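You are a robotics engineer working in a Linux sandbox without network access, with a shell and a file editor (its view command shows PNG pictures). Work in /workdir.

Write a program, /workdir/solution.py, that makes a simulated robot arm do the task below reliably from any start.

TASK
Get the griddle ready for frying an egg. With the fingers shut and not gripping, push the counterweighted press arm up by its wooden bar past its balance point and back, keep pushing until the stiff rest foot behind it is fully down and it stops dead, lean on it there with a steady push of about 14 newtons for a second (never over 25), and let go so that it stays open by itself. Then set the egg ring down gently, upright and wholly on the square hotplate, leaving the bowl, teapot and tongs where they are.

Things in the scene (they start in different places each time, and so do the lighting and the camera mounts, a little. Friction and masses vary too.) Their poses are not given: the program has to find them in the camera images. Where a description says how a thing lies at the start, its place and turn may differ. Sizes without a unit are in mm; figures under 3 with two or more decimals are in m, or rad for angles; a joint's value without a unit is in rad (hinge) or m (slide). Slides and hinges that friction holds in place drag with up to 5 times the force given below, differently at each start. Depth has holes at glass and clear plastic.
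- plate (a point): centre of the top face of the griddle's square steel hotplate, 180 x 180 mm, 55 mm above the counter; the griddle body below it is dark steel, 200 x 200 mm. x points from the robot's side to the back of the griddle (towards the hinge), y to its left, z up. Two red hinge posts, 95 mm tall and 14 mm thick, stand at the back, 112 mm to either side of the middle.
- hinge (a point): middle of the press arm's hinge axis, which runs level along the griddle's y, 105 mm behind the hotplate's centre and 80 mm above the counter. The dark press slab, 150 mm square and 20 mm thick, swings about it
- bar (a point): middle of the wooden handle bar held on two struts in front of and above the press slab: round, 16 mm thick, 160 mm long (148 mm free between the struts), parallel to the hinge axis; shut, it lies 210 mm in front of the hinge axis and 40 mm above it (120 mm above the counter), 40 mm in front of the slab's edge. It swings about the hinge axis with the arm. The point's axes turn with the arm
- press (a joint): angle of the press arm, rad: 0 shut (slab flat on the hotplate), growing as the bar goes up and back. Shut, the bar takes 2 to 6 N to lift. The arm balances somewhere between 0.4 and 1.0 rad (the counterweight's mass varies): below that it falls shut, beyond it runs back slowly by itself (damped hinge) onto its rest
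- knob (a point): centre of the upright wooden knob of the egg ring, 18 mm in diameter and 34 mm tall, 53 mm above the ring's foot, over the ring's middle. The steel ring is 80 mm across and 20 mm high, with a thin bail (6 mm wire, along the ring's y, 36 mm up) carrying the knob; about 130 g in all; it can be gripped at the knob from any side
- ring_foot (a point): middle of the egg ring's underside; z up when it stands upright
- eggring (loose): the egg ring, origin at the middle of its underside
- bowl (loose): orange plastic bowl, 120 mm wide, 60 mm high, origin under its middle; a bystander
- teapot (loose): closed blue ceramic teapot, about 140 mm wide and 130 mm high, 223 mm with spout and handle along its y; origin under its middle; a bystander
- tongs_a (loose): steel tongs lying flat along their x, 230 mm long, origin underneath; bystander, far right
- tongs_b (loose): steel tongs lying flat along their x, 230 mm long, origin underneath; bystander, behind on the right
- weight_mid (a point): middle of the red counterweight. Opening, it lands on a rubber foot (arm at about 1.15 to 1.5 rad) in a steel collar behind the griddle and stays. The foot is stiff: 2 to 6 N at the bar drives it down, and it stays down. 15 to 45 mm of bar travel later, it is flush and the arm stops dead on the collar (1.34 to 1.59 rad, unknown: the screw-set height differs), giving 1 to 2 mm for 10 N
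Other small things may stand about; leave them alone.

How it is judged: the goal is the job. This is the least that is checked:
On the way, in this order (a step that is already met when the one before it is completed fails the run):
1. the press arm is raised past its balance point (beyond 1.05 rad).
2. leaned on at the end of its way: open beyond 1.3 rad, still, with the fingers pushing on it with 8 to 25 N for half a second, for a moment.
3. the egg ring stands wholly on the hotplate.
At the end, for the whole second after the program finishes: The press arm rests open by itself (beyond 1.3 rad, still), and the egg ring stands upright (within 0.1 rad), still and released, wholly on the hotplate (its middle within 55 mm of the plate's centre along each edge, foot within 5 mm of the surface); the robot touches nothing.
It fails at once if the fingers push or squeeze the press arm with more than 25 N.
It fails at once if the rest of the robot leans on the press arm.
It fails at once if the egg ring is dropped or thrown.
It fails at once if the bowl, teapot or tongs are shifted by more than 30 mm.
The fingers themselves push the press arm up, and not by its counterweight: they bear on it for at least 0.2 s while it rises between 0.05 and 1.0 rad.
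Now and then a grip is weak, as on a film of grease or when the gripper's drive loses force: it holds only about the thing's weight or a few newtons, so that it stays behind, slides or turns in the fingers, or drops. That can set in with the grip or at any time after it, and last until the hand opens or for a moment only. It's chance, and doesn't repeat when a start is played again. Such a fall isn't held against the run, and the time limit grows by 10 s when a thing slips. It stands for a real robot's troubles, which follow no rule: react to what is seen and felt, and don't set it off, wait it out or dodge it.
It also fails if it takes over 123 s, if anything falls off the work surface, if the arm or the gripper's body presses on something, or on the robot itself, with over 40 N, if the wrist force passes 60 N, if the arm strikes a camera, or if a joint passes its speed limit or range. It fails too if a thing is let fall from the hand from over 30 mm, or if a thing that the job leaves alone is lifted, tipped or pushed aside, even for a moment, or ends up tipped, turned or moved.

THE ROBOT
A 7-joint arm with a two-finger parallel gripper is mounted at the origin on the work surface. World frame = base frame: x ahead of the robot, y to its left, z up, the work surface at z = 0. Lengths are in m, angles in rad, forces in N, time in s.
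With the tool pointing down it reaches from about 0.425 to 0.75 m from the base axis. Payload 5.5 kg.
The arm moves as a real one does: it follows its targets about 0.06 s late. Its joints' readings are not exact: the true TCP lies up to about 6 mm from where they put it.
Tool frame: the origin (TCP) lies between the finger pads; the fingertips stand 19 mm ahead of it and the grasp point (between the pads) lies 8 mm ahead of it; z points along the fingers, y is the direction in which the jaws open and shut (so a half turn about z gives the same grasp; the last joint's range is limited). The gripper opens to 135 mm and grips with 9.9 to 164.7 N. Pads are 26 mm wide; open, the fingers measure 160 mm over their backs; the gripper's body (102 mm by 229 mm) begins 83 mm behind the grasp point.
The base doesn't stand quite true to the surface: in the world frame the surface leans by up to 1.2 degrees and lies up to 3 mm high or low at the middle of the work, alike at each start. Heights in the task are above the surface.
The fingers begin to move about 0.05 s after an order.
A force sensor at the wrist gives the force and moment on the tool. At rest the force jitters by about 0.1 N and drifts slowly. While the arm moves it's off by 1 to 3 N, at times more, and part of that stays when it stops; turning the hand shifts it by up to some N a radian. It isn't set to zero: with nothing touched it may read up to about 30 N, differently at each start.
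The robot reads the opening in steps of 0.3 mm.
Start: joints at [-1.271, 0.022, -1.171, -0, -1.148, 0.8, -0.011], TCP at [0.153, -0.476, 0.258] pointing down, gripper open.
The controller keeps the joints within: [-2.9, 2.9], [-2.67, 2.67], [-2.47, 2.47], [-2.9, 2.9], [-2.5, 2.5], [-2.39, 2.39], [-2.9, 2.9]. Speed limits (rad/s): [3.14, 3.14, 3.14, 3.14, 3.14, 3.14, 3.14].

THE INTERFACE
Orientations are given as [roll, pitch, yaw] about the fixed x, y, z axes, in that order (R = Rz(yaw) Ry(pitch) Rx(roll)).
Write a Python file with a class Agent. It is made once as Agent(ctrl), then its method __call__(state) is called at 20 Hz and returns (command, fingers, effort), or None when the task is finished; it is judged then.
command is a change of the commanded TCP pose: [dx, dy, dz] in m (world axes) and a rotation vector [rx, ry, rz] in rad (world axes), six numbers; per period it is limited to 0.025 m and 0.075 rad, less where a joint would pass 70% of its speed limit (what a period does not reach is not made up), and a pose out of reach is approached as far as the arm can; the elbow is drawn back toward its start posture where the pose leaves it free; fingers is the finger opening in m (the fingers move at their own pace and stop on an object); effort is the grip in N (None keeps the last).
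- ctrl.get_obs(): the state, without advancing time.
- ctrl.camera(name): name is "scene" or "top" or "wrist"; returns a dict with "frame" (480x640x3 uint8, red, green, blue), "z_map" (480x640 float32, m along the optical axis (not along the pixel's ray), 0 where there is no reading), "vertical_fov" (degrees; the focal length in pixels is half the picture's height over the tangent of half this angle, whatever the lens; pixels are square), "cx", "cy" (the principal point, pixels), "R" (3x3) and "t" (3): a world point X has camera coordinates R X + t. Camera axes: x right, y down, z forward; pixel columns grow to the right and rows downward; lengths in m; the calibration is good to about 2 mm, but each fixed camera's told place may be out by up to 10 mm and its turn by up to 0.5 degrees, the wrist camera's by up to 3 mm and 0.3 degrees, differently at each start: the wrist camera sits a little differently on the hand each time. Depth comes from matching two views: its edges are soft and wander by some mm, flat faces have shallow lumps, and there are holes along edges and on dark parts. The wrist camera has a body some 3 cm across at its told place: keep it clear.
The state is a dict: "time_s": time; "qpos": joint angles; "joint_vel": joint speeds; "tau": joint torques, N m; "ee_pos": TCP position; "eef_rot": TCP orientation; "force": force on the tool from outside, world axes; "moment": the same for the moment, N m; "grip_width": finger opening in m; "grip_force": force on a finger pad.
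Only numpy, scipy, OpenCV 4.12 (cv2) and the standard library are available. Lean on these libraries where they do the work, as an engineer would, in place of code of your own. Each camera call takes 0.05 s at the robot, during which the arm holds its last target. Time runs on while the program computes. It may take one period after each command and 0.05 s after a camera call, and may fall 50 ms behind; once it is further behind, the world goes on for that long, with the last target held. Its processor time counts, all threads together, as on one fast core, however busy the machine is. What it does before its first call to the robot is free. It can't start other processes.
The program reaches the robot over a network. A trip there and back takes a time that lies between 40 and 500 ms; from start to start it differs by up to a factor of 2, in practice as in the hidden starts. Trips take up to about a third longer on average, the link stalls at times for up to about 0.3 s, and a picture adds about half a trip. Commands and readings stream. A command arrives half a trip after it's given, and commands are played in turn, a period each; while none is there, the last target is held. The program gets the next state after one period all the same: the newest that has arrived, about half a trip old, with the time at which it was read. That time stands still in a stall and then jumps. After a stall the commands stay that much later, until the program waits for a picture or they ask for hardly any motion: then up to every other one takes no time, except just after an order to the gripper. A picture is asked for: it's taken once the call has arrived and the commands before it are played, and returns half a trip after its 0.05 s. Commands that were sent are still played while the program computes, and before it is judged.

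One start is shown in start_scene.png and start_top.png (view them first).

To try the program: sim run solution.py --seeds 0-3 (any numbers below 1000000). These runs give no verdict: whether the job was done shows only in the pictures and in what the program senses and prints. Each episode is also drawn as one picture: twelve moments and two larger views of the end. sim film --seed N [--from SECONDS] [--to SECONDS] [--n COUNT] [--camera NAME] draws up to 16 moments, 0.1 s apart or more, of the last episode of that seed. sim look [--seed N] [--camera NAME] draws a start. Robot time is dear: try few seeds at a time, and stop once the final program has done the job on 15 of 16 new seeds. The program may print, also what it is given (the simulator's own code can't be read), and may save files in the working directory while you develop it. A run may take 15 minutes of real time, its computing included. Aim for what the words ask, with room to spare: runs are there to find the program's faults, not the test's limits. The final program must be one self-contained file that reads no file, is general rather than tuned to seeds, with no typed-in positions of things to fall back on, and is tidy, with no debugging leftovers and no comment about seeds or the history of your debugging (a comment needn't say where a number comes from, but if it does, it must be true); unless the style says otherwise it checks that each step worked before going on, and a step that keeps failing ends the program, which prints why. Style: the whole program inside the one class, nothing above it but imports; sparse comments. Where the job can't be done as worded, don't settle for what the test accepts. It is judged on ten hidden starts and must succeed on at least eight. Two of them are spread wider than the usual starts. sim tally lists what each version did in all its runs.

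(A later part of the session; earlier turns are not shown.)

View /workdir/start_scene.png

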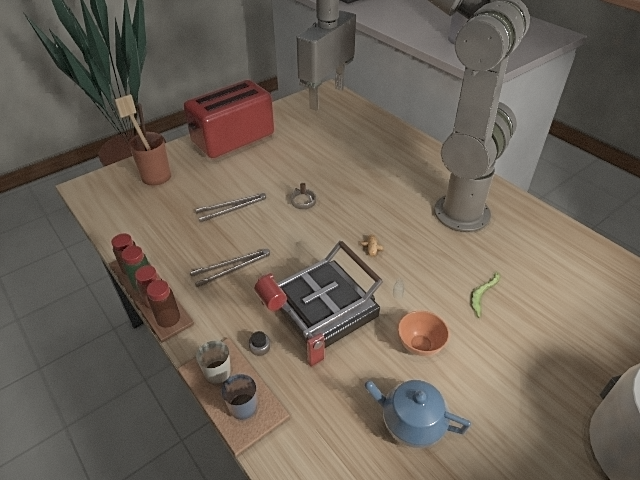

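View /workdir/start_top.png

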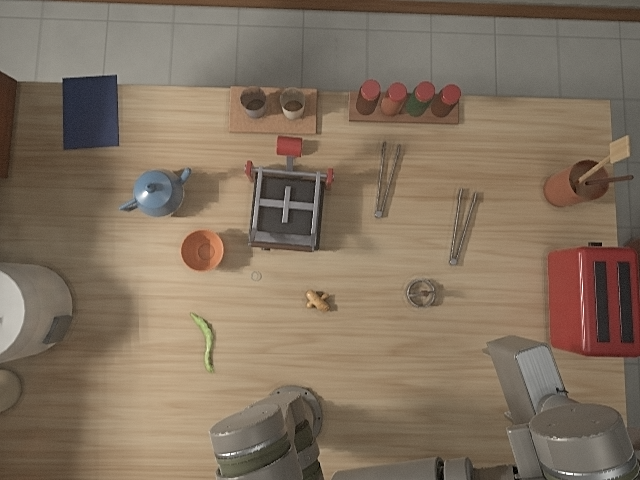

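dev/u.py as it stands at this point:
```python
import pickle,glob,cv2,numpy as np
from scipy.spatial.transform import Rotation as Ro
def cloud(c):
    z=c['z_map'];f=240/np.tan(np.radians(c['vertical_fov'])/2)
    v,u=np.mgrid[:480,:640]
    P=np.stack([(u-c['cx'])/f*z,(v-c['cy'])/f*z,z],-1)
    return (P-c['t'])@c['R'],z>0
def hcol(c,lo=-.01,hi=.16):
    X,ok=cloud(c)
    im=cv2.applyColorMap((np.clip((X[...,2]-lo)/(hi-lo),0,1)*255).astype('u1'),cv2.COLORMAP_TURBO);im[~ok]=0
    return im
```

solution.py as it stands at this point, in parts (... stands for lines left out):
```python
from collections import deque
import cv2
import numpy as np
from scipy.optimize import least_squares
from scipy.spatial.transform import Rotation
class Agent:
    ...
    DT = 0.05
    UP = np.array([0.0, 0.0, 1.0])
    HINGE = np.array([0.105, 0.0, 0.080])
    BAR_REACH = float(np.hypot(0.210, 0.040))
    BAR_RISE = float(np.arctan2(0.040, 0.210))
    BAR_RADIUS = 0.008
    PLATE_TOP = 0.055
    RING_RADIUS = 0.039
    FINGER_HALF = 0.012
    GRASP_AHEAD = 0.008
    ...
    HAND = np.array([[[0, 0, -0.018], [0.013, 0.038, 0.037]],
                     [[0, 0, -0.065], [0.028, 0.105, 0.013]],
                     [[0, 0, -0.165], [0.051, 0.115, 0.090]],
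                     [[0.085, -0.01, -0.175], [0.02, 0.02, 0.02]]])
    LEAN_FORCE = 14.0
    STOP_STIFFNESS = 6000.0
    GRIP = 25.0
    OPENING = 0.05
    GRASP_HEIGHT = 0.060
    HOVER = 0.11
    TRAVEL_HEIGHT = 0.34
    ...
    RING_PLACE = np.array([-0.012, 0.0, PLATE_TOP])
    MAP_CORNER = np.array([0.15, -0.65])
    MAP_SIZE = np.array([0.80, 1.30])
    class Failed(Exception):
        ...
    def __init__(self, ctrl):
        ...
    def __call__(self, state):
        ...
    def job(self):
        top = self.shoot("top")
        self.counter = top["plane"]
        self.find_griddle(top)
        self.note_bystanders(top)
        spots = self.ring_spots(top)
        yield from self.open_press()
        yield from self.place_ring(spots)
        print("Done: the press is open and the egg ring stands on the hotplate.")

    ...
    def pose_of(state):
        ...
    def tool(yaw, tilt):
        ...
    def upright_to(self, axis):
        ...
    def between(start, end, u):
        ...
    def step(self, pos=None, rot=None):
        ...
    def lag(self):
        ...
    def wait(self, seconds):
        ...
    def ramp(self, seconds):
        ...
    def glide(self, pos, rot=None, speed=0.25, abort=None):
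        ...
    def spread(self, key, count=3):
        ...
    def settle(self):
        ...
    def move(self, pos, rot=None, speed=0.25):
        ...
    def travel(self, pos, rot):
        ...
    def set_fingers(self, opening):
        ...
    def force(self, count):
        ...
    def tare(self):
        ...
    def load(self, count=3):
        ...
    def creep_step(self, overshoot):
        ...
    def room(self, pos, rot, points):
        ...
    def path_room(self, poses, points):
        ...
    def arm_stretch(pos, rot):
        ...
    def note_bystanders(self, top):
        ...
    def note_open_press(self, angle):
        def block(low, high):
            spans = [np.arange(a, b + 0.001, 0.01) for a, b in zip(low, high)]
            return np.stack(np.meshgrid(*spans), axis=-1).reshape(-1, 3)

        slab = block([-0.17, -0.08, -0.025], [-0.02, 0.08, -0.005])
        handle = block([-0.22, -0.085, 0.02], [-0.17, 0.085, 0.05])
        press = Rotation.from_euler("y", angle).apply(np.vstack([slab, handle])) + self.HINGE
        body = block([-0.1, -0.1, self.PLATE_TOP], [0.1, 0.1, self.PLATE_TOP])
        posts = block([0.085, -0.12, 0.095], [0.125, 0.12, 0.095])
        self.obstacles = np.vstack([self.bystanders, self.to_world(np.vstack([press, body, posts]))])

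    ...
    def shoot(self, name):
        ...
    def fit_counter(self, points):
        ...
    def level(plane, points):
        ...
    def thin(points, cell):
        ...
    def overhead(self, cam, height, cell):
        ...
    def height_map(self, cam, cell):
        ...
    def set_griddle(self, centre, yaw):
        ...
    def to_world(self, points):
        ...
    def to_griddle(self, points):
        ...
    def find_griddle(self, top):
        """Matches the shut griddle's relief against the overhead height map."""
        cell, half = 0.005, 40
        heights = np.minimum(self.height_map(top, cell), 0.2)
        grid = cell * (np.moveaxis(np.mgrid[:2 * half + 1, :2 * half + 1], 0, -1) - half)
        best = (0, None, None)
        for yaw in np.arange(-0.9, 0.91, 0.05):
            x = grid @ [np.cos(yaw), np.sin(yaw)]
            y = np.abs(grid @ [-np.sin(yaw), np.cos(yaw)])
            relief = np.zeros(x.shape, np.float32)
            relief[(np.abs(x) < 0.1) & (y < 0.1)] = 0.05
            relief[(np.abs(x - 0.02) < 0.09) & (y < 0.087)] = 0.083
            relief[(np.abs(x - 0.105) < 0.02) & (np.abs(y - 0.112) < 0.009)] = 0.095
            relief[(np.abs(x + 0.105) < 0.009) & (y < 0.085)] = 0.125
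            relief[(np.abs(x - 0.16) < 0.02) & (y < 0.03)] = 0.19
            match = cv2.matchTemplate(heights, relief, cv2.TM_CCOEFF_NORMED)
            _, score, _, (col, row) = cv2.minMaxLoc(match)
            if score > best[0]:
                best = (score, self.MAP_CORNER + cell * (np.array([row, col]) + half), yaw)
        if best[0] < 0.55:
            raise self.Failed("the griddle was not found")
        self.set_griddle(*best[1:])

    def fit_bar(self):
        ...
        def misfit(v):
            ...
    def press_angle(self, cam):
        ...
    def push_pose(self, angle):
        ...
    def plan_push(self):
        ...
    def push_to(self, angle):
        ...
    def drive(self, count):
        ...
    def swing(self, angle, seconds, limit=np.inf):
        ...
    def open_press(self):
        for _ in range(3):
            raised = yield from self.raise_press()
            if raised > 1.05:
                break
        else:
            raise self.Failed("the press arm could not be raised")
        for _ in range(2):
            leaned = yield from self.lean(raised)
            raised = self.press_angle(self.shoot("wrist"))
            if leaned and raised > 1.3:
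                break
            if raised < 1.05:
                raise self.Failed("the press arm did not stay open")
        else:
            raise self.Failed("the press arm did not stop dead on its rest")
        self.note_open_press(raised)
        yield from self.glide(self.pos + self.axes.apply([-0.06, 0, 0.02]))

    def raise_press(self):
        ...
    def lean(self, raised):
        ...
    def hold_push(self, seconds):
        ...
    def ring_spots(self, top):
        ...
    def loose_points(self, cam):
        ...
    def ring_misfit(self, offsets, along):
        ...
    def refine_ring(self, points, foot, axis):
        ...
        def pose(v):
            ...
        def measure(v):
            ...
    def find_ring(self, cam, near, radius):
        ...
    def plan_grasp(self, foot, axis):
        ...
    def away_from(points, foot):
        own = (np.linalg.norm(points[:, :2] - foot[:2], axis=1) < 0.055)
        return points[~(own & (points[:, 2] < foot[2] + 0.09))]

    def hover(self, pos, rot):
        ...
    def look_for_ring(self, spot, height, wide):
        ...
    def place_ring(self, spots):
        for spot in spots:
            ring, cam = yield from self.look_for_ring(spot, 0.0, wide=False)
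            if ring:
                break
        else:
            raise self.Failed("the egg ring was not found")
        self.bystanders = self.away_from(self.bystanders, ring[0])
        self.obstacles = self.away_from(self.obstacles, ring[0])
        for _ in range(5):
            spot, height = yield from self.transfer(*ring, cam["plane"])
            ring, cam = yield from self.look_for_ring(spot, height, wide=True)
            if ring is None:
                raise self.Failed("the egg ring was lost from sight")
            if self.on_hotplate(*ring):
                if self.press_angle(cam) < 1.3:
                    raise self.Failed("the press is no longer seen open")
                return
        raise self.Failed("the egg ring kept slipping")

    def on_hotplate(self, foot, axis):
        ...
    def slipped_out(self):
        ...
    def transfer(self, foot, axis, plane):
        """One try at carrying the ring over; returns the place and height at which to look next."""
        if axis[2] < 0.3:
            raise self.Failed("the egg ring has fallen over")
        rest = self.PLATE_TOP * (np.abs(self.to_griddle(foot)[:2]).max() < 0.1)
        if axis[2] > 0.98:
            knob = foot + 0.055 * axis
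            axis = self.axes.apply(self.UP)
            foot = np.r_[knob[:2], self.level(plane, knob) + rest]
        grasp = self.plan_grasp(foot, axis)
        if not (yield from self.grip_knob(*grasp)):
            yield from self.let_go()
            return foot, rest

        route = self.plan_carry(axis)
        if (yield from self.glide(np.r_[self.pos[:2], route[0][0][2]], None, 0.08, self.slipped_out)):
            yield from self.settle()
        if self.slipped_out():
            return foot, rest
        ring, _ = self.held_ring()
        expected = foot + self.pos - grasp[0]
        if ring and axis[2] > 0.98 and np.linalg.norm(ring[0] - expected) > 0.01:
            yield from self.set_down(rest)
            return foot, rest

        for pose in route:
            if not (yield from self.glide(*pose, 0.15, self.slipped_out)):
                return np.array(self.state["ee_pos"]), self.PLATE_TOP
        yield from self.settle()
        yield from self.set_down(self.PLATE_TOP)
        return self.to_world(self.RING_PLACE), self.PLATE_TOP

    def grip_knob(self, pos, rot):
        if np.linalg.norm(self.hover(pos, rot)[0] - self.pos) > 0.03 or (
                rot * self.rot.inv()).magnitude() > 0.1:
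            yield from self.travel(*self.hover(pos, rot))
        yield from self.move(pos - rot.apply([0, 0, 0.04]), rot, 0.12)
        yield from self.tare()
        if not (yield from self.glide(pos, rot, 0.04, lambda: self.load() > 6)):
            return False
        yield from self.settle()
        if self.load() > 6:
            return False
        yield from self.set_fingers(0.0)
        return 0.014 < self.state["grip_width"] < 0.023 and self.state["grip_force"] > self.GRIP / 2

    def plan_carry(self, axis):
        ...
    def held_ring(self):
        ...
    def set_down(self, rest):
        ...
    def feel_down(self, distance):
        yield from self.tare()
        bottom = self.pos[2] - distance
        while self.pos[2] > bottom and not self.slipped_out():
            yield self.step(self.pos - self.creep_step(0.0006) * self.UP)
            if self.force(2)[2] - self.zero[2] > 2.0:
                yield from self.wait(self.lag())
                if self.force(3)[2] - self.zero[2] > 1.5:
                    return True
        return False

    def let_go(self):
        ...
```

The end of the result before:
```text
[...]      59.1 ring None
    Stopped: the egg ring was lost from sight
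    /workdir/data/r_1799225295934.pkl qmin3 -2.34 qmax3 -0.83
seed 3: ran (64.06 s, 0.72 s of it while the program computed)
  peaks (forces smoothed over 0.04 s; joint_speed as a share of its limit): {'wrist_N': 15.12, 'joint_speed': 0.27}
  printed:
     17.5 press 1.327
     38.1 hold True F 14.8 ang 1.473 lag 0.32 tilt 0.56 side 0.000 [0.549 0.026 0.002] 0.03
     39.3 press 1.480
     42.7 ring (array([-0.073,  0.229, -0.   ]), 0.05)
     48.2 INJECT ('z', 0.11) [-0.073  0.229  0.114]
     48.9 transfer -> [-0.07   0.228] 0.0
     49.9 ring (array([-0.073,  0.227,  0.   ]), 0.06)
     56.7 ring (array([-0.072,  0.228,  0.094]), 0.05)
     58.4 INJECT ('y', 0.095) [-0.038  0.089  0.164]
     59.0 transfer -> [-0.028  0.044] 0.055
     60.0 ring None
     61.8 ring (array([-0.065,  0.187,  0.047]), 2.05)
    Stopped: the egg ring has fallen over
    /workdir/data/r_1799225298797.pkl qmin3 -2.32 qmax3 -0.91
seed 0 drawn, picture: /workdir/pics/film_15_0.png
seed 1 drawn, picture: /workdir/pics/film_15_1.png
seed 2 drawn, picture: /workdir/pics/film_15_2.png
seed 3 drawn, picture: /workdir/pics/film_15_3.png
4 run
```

```bash
cd /workdir; sim film --seed 3 --from 58.2 --to 59.8 --n 12 --camera wrist; python3 - <<'E'
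import sys;sys.path.insert(0,'dev')
from u import *
rows=[]
for f in('r_1799225289722','r_1799225295934','r_1799225298797'):
    log,pics,_=pickle.load(open('data/%s.pkl'%f,'rb'))
    rows.append(np.hstack([pics[-2][1]['frame'][...,::-1],pics[-1][1]['frame'][...,::-1],hcol(pics[-1][1])]))
cv2.imwrite('pics/a.png',np.vstack(rows))
E
```

View /workdir/pics/a.png

View /workdir/pics/film_15_2.png

```text
picture: /workdir/pics/part_0_3.png
```

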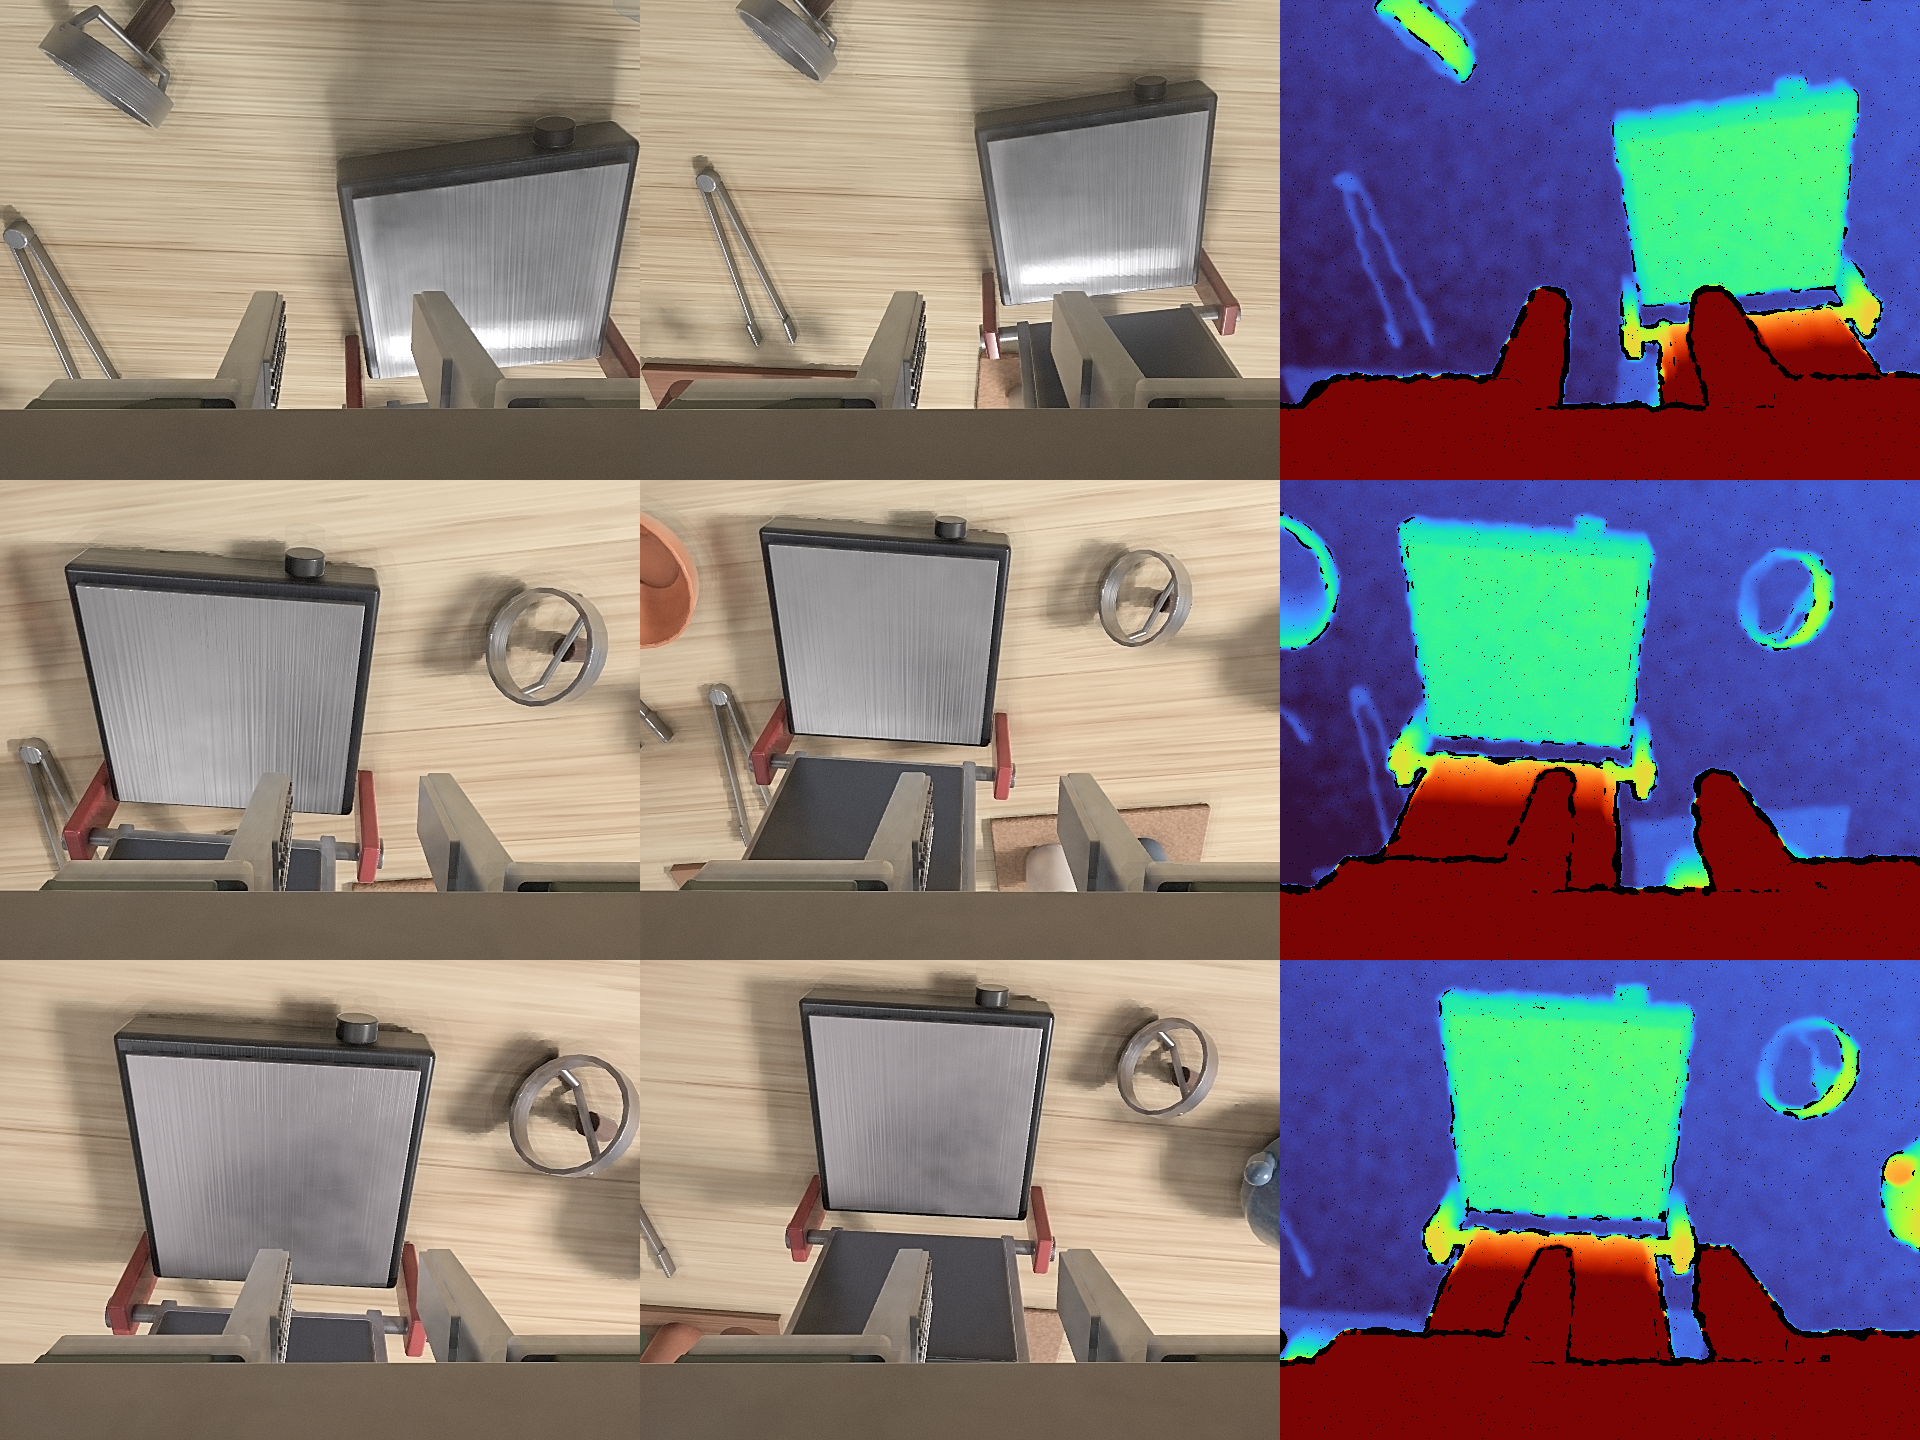

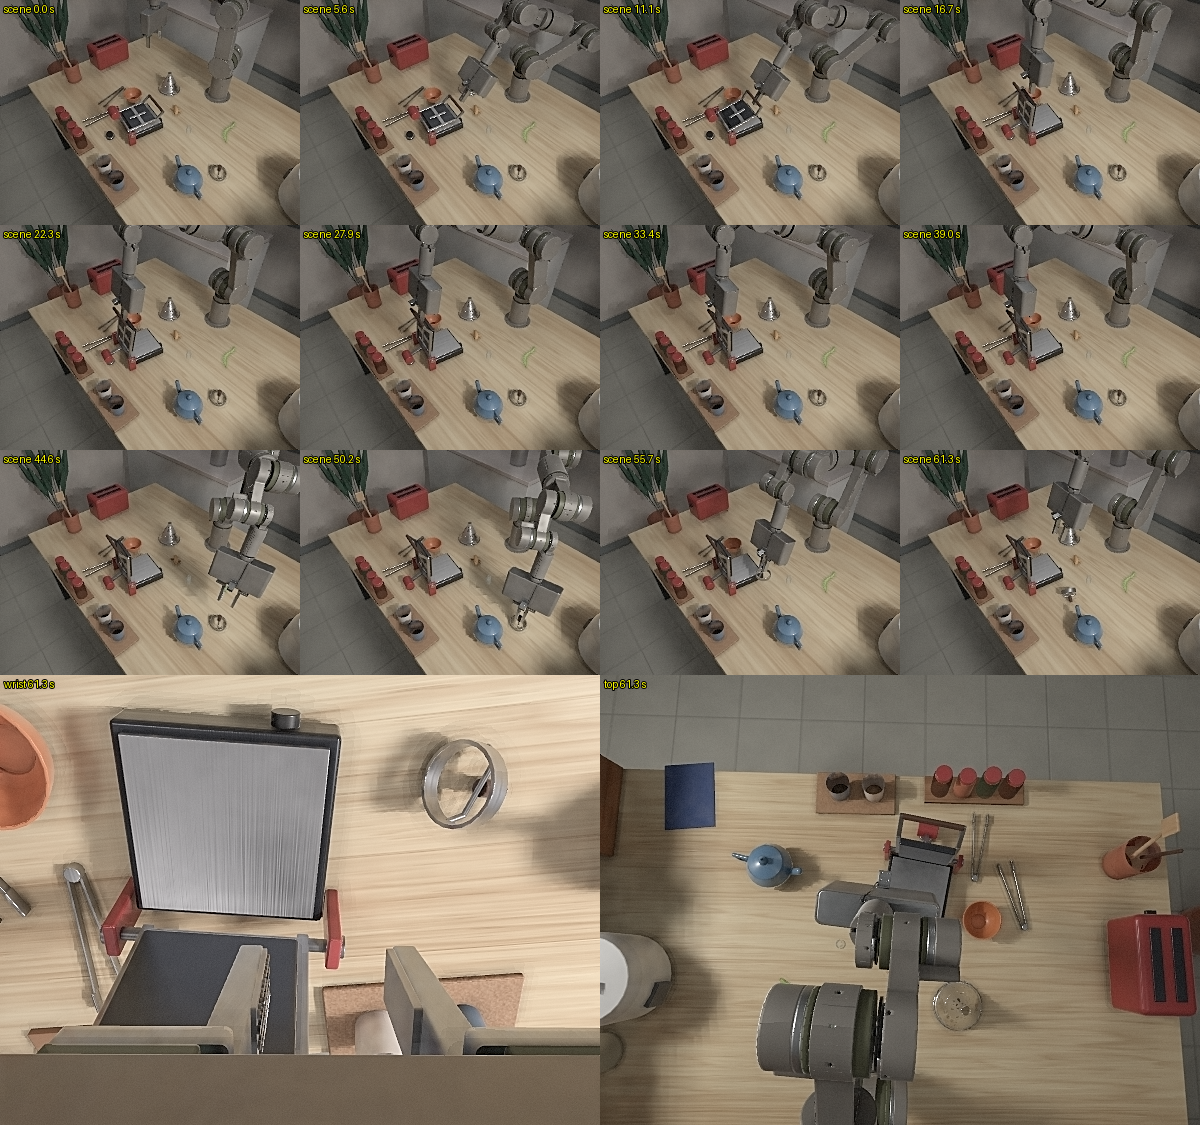

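```bash
cd /workdir; python3 - <<'E'
s=open('solution.py').read()
s=s.replace('''        print("Done: the press is open and the egg ring stands on the hotplate.")
''','''        print("Done: the egg ring stands on the hotplate.")
''')
s=s.replace('''        self.note_open_press(raised)
''','''        print(f"The press rests open at {raised:.2f} rad.")
        self.note_open_press(raised)
''')
s=s.replace('''                return
        raise self.Failed("the egg ring kept slipping")''','''                return
            print("The egg ring is not in place yet; trying again.")
        raise self.Failed("the egg ring kept slipping")''')
s=s.replace("own = (np.linalg.norm(points[:, :2] - foot[:2], axis=1) < 0.055)","own = np.linalg.norm(points[:, :2] - foot[:2], axis=1) < 0.055")
s=s.replace('''        if np.linalg.norm(self.hover(pos, rot)[0] - self.pos) > 0.03 or (
                rot * self.rot.inv()).magnitude() > 0.1:
            yield from self.travel(*self.hover(pos, rot))
''','''        above, _ = self.hover(pos, rot)
        if np.linalg.norm(above - self.pos) > 0.03 or (rot * self.rot.inv()).magnitude() > 0.1:
            yield from self.travel(above, rot)
''')
s=s.replace('''        if (yield from self.glide(np.r_[self.pos[:2], route[0][0][2]], None, 0.08, self.slipped_out)):
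''','''        lifted = np.r_[self.pos[:2], route[0][0][2]]
        if (yield from self.glide(lifted, speed=0.08, abort=self.slipped_out)):
''')
s=s.replace('''        self.obstacles = np.vstack([self.bystanders, self.to_world(np.vstack([press, body, posts]))])
''','''        griddle = self.to_world(np.vstack([press, body, posts]))
        self.obstacles = np.vstack([self.bystanders, griddle])
''')
s=s.replace('''            relief = np.zeros(x.shape, np.float32)
''','''            # Body, slab, posts, bar and counterweight.
            relief = np.zeros(x.shape, np.float32)
''')
open('solution.py','w').write(s)
E
cat > dev/inj2.txt <<'E'

Logged=Agent
class Agent(Logged):
    jam=True;slid=True
    def swing(s,angle,seconds,limit=np.inf):
        if s.jam and angle==1.12:
            s.jam=False;yield from super().swing(.2,2.,limit);print('FORCED jam');return False
        return (yield from super().swing(angle,seconds,limit))
    def held_ring(s):
        r,p=super().held_ring()
        if s.slid: s.slid=False;print('FORCED slide');r=(r[0]-[0,0,.012],r[1])
        return r,p
E
python3 dev/mk.py dev/inj2.txt; cp dev/logged.py dev/injected.py; sim run dev/injected.py --seeds 6
```

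```text
seed 6: ran (96.73 s, 0.3 s of it while the program computed)
  peaks (forces smoothed over 0.04 s; joint_speed as a share of its limit): {'wrist_N': 15.47, 'joint_speed': 0.37}
  printed:
    FORCED jam
     31.5 press 1.304
     50.0 hold True F 13.1 ang 1.428 lag 0.35 tilt 0.55 side 0.000 [0.524 0.072 0.002] -0.07
     51.5 press 1.439
    The press rests open at 1.44 rad.
     55.1 ring (array([-0.138,  0.244,  0.001]), 0.06)
     62.1 ring (array([-0.138,  0.245,  0.094]), 0.05)
    FORCED slide
     62.1 ring (array([-0.138,  0.246,  0.094]), 0.05)
     70.6 touch True 16.9
     73.3 transfer -> [-0.134  0.245] 0.0
     74.5 ring (array([-0.137,  0.245,  0.001]), 0.05)
    The egg ring is not in place yet; trying again.
     81.4 ring (array([-0.137,  0.245,  0.094]), 0.03)
     85.0 ring (array([-0.015,  0.003,  0.099]), 0.04)
     90.9 touch True 8.3
     93.5 transfer -> [-0.011 -0.001] 0.055
     94.8 ring (array([-0.015,  0.002,  0.057]), 0.05)
     94.8 press 1.445
    Done: the egg ring stands on the hotplate.
    /workdir/data/r_1799225434772.pkl qmin3 -2.33 qmax3 -0.95
seed 6 drawn, picture: /workdir/pics/film_16_6.png
1 run
```

```bash
cd /workdir; sed -i 's/creep_step(0.0006)/creep_step(0.0004)/' solution.py; sim run solution.py --seeds 100-103; sim run solution.py --seeds 104-107
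```

```text
seed 100: ran (55.88 s, 0.2 s of it while the program computed)
  peaks (forces smoothed over 0.04 s; joint_speed as a share of its limit): {'wrist_N': 14.11, 'joint_speed': 0.23}
  printed:
    The press rests open at 1.42 rad.
    Done: the egg ring stands on the hotplate.
seed 101: ran (57.86 s, 0.2 s of it while the program computed)
  peaks (forces smoothed over 0.04 s; joint_speed as a share of its limit): {'wrist_N': 13.82, 'joint_speed': 0.2}
  printed:
    The press rests open at 1.40 rad.
    Done: the egg ring stands on the hotplate.
seed 102: ran (67.21 s, 0.19 s of it while the program computed)
  peaks (forces smoothed over 0.04 s; joint_speed as a share of its limit): {'wrist_N': 14.02, 'joint_speed': 0.34}
  printed:
    The press rests open at 1.38 rad.
    Done: the egg ring stands on the hotplate.
seed 103: ran (65.04 s, 0.19 s of it while the program computed)
  peaks (forces smoothed over 0.04 s; joint_speed as a share of its limit): {'wrist_N': 13.04, 'joint_speed': 0.26}
  printed:
    The press rests open at 1.52 rad.
    Done: the egg ring stands on the hotplate.
seed 100 drawn, picture: /workdir/pics/film_20_100.png
seed 101 drawn, picture: /workdir/pics/film_20_101.png
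seed 102 drawn, picture: /workdir/pics/film_20_102.png
seed 103 drawn, picture: /workdir/pics/film_20_103.png
4 run
seed 104: ran (69.76 s, 0.2 s of it while the program computed)
  peaks (forces smoothed over 0.04 s; joint_speed as a share of its limit): {'wrist_N': 13.1, 'joint_speed': 0.36}
  printed:
    The press rests open at 1.42 rad.
    Done: the egg ring stands on the hotplate.
seed 105: ran (60.85 s, 0.19 s of it while the program computed)
  peaks (forces smoothed over 0.04 s; joint_speed as a share of its limit): {'wrist_N': 14.87, 'joint_speed': 0.4}
  printed:
    The press rests open at 1.39 rad.
    Done: the egg ring stands on the hotplate.
seed 106: ran (78.54 s, 0.26 s of it while the program computed)
  peaks (forces smoothed over 0.04 s; joint_speed as a share of its limit): {'wrist_N': 12.58, 'joint_speed': 0.21}
  printed:
    The press rests open at 1.50 rad.
    The egg ring is not in place yet; trying again.
    Done: the egg ring stands on the hotplate.
seed 107: ran (64.52 s, 0.19 s of it while the program computed)
  peaks (forces smoothed over 0.04 s; joint_speed as a share of its limit): {'wrist_N': 14.21, 'joint_speed': 0.21}
  printed:
    The press rests open at 1.46 rad.
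    Done: the egg ring stands on the hotplate.
seed 104 drawn, picture: /workdir/pics/film_24_104.png
seed 105 drawn, picture: /workdir/pics/film_24_105.png
seed 106 drawn, picture: /workdir/pics/film_24_106.png
seed 107 drawn, picture: /workdir/pics/film_24_107.png
4 run
```

```bash
cd /workdir; cat > dev/ends.py <<'E'
import cv2,glob,sys,numpy as np
r=[]
for s in sys.argv[1:]:
    im=cv2.imread(sorted(glob.glob('pics/film_*_%s.png'%s))[-1]);t=np.hstack([im[:225,:300].repeat(2,0).repeat(2,1),im[450:675,900:].repeat(2,0).repeat(2,1),im[675:,:600]]);cv2.putText(t,s,(10,440),0,1,(0,255,255),2);r.append(cv2.resize(t,None,fx=.55,fy=.55,interpolation=cv2.INTER_AREA))
cv2.imwrite('pics/a.png',np.vstack([np.hstack(r[i:i+2]) for i in range(0,len(r),2)]))
E
python3 dev/ends.py 100 101 102 103 104 105 106 107; sim film --seed 106 --from 44 --to 62 --n 16 --camera wrist
```

View /workdir/pics/a.png

```text
picture: /workdir/pics/part_1_106.png
```

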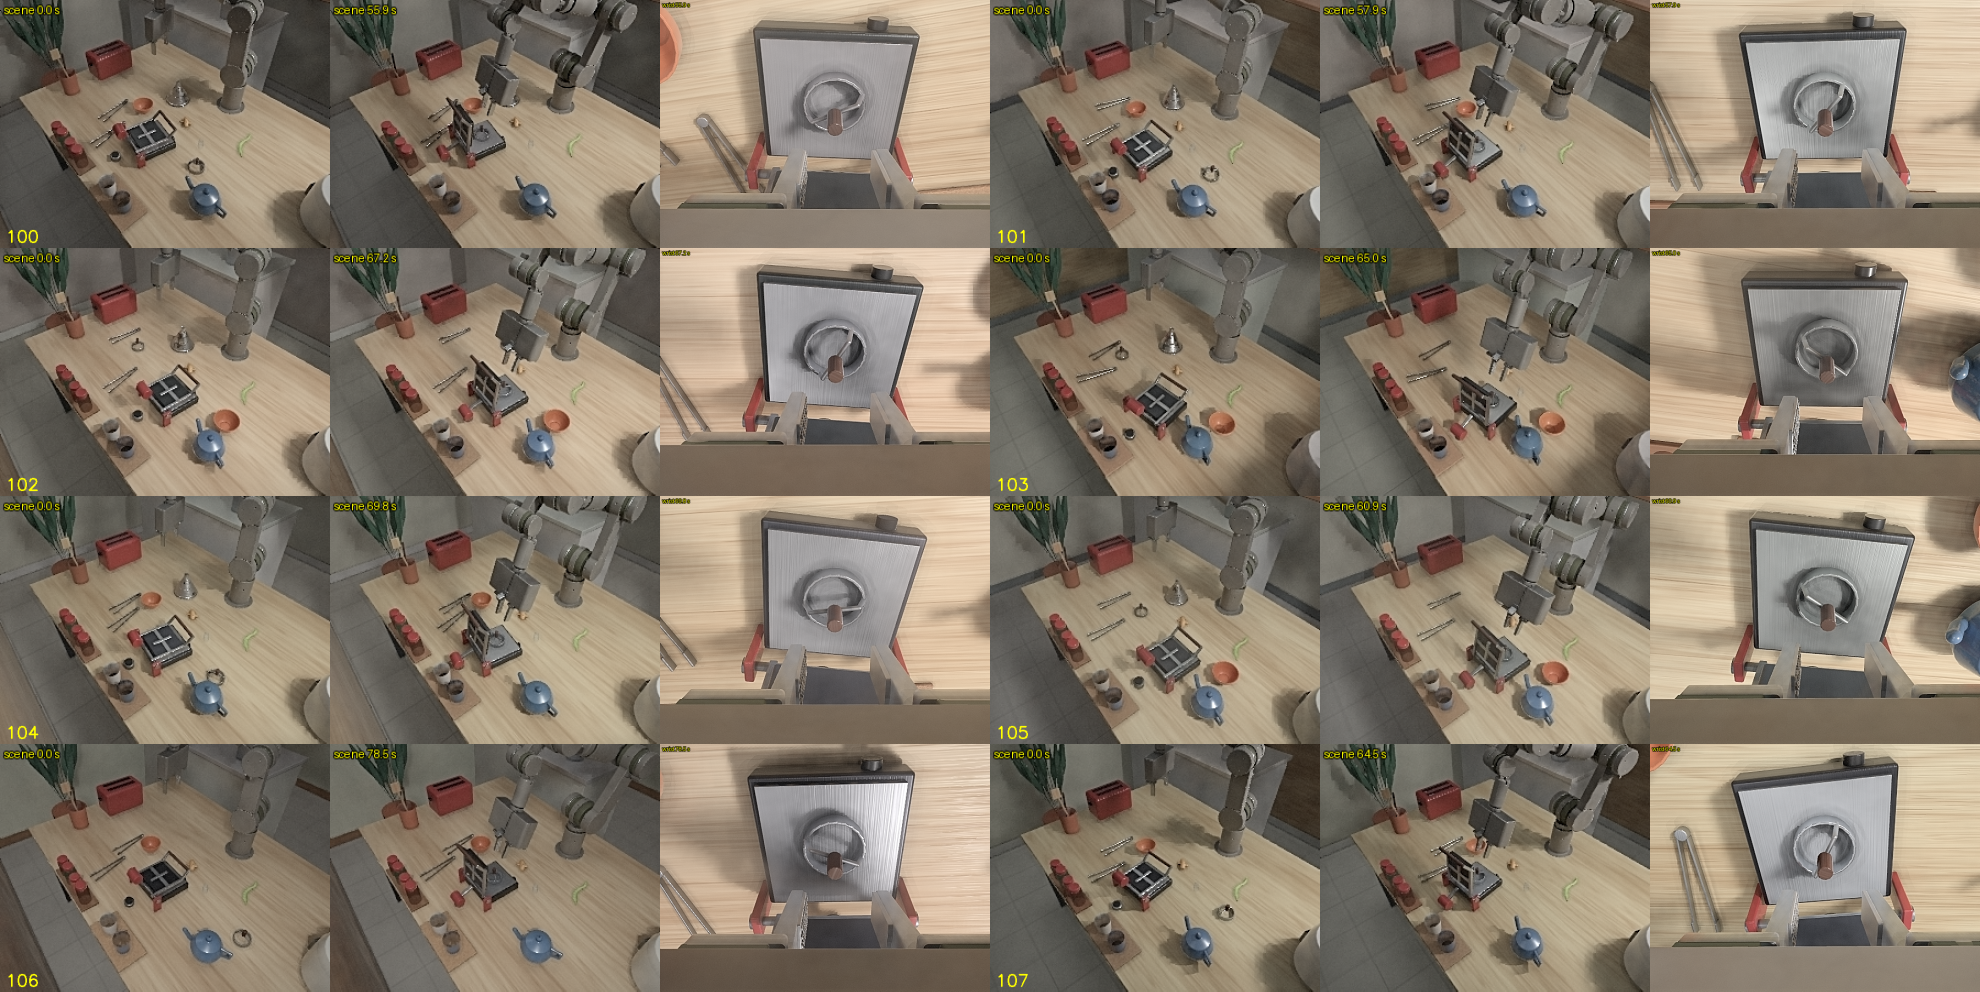

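View /workdir/pics/part_1_106.png

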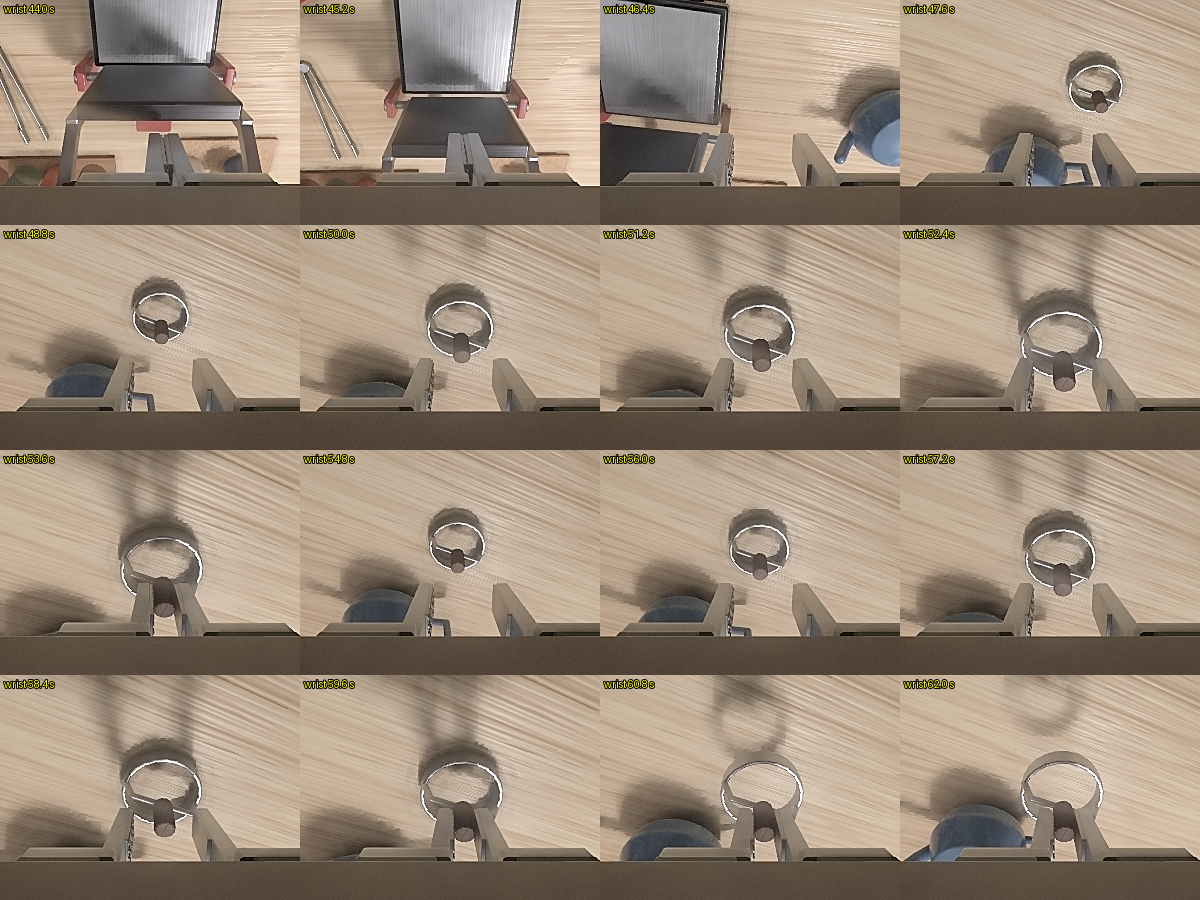

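```bash
cd /workdir; sim film --seed 106 --from 52.9 --to 54.7 --n 12 --camera wrist; sim run solution.py --seeds 108-111; sim run solution.py --seeds 112-115; python3 dev/ends.py 108 109 110 111 112 113 114 115
```

View /workdir/pics/a.png

```text
picture: /workdir/pics/part_2_106.png
seed 108: ran (65.8 s, 0.16 s of it while the program computed)
  peaks (forces smoothed over 0.04 s; joint_speed as a share of its limit): {'wrist_N': 13.29, 'joint_speed': 0.26}
  printed:
    The press rests open at 1.47 rad.
    Done: the egg ring stands on the hotplate.
seed 109: ran (62.25 s, 0.18 s of it while the program computed)
  peaks (forces smoothed over 0.04 s; joint_speed as a share of its limit): {'wrist_N': 13.45, 'joint_speed': 0.43}
  printed:
    The press rests open at 1.52 rad.
    Done: the egg ring stands on the hotplate.
seed 110: ran (60.7 s, 0.2 s of it while the program computed)
  peaks (forces smoothed over 0.04 s; joint_speed as a share of its limit): {'wrist_N': 13.46, 'joint_speed': 0.23}
  printed:
    The press rests open at 1.56 rad.
    Done: the egg ring stands on the hotplate.
seed 111: ran (56.66 s, 0.19 s of it while the program computed)
  peaks (forces smoothed over 0.04 s; joint_speed as a share of its limit): {'wrist_N': 13.03, 'joint_speed': 0.24}
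  printed:
    The press rests open at 1.41 rad.
    Done: the egg ring stands on the hotplate.
seed 108 drawn, picture: /workdir/pics/film_28_108.png
seed 109 drawn, picture: /workdir/pics/film_28_109.png
seed 110 drawn, picture: /workdir/pics/film_28_110.png
seed 111 drawn, picture: /workdir/pics/film_28_111.png
4 run
seed 112: ran (61.65 s, 0.18 s of it while the program computed)
  peaks (forces smoothed over 0.04 s; joint_speed as a share of its limit): {'wrist_N': 14.22, 'joint_speed': 0.4}
  printed:
    The press rests open at 1.39 rad.
    Done: the egg ring stands on the hotplate.
seed 113: ran (63.1 s, 0.17 s of it while the program computed)
  peaks (forces smoothed over 0.04 s; joint_speed as a share of its limit): {'wrist_N': 14.6, 'joint_speed': 0.26}
  printed:
    The press rests open at 1.45 rad.
    Done: the egg ring stands on the hotplate.
seed 114: ran (71.53 s, 0.21 s of it while the program computed)
  peaks (forces smoothed over 0.04 s; joint_speed as a share of its limit): {'wrist_N': 13.96, 'joint_speed': 0.2}
  printed:
    The press rests open at 1.47 rad.
    Done: the egg ring stands on the hotplate.
seed 115: ran (68.15 s, 0.19 s of it while the program computed)
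  peaks (forces smoothed over 0.04 s; joint_speed as a share of its limit): {'wrist_N': 13.12, 'joint_speed': 0.3}
  printed:
    The press rests open at 1.43 rad.
    Done: the egg ring stands on the hotplate.
seed 112 drawn, picture: /workdir/pics/film_32_112.png
seed 113 drawn, picture: /workdir/pics/film_32_113.png
seed 114 drawn, picture: /workdir/pics/film_32_114.png
seed 115 drawn, picture: /workdir/pics/film_32_115.png
4 run
```

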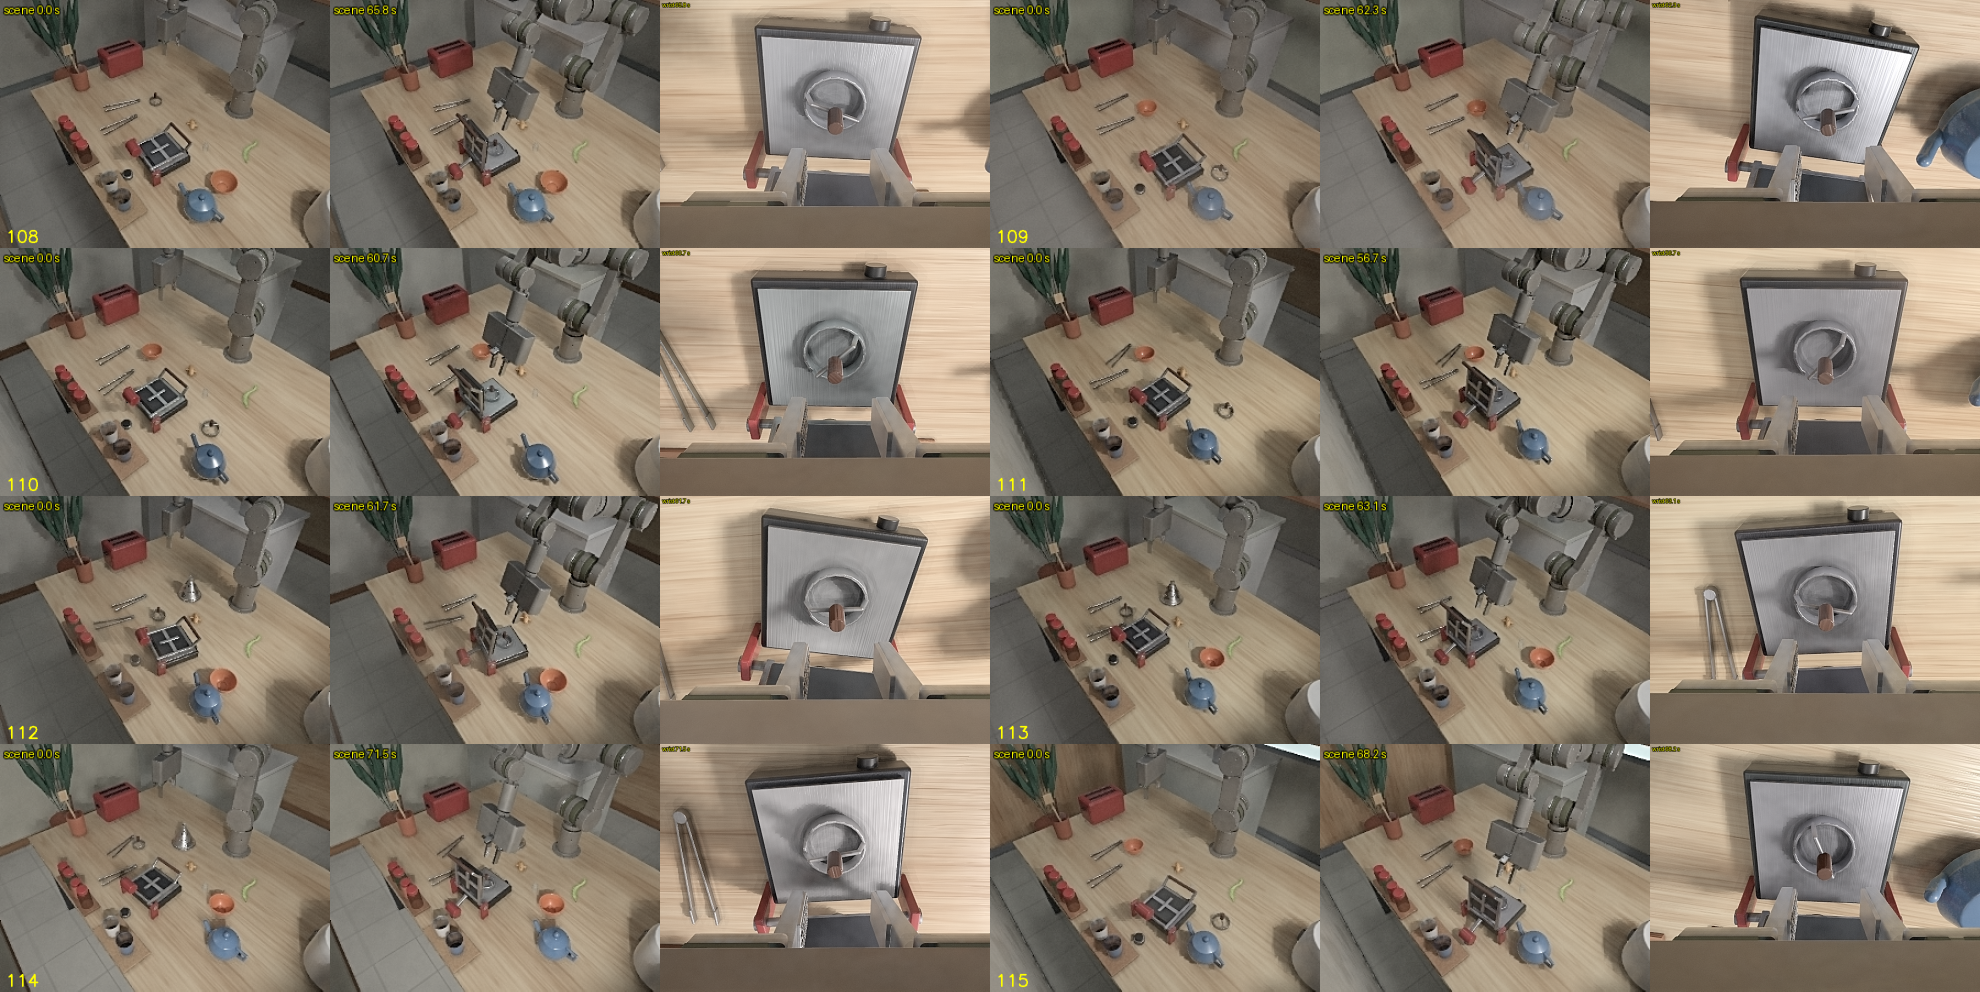

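View /workdir/pics/part_2_106.png

```bash
cd /workdir; sim tally; head -10 solution.py; grep -n "print\|open(\|#" solution.py; wc -l solution.py; awk 'length>100' solution.py
```

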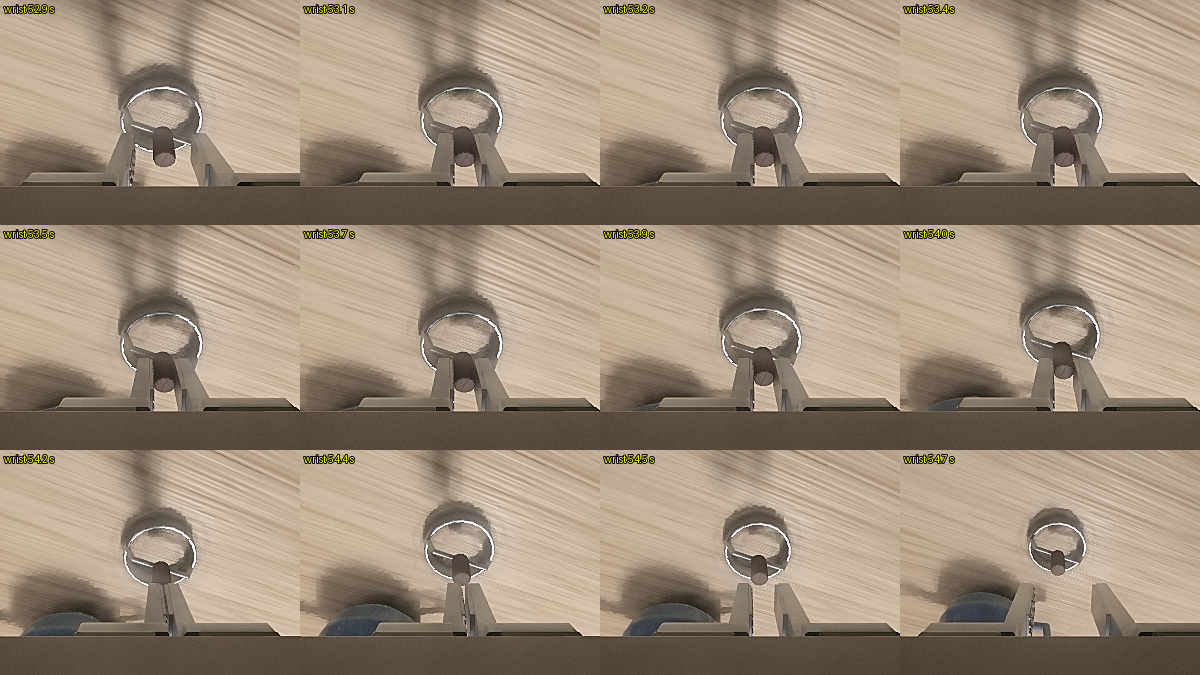

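```text
version 1, dev/probe.py: 4 runs, on seeds 0-3; peak wrist force 0 N, highest fall 0 mm, largest shift of a thing to be left alone 0 mm
version 2, dev/explore.py: 1 runs, on seeds 0; peak wrist force 3 N, highest fall 0 mm, largest shift of a thing to be left alone 0 mm
version 3, dev/logged.py: 2 runs, on seeds 0-1; peak wrist force 15 N, highest fall 0 mm, largest shift of a thing to be left alone 0 mm
version 4, dev/logged.py: 4 runs, on seeds 2-5; peak wrist force 15 N, highest fall 0 mm, largest shift of a thing to be left alone 0 mm
version 5, dev/injected.py: 4 runs, on seeds 0-3; peak wrist force 15 N, highest fall 67 mm, largest shift of a thing to be left alone 0 mm
version 6, dev/injected.py: 1 runs, on seeds 6; peak wrist force 16 N, highest fall 0 mm, largest shift of a thing to be left alone 0 mm
version 7, solution.py as it stands: 16 runs, on seeds 100-115; peak wrist force 15 N, highest fall 0 mm, largest shift of a thing to be left alone 0 mm
from collections import deque

import cv2
import numpy as np
from scipy.optimize import least_squares
from scipy.spatial.transform import Rotation


class Agent:
    """Opens the griddle's press, leans on it, then sets the egg ring on the hotplate.
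28:    # Fingers, finger slides, body and camera as (centre, half size) in the tool frame.
41:    # A little in front of the hotplate's centre, to keep the hand off the raised slab.
67:            print("Stopped:", why)
78:        print("Done: the egg ring stands on the hotplate.")
80:    # Motion
189:    # Clearance
230:    # Pictures
283:    # Seeing the griddle
305:            # Body, slab, posts, bar and counterweight.
355:    # Opening the press
362:        # The fingers draw out as they go, so that friction helps instead of wedging them.
411:        print(f"The press rests open at {raised:.2f} rad.")
472:    # Seeing the ring
581:    # Moving the ring
641:            print("The egg ring is not in place yet; trying again.")
758 solution.py
```

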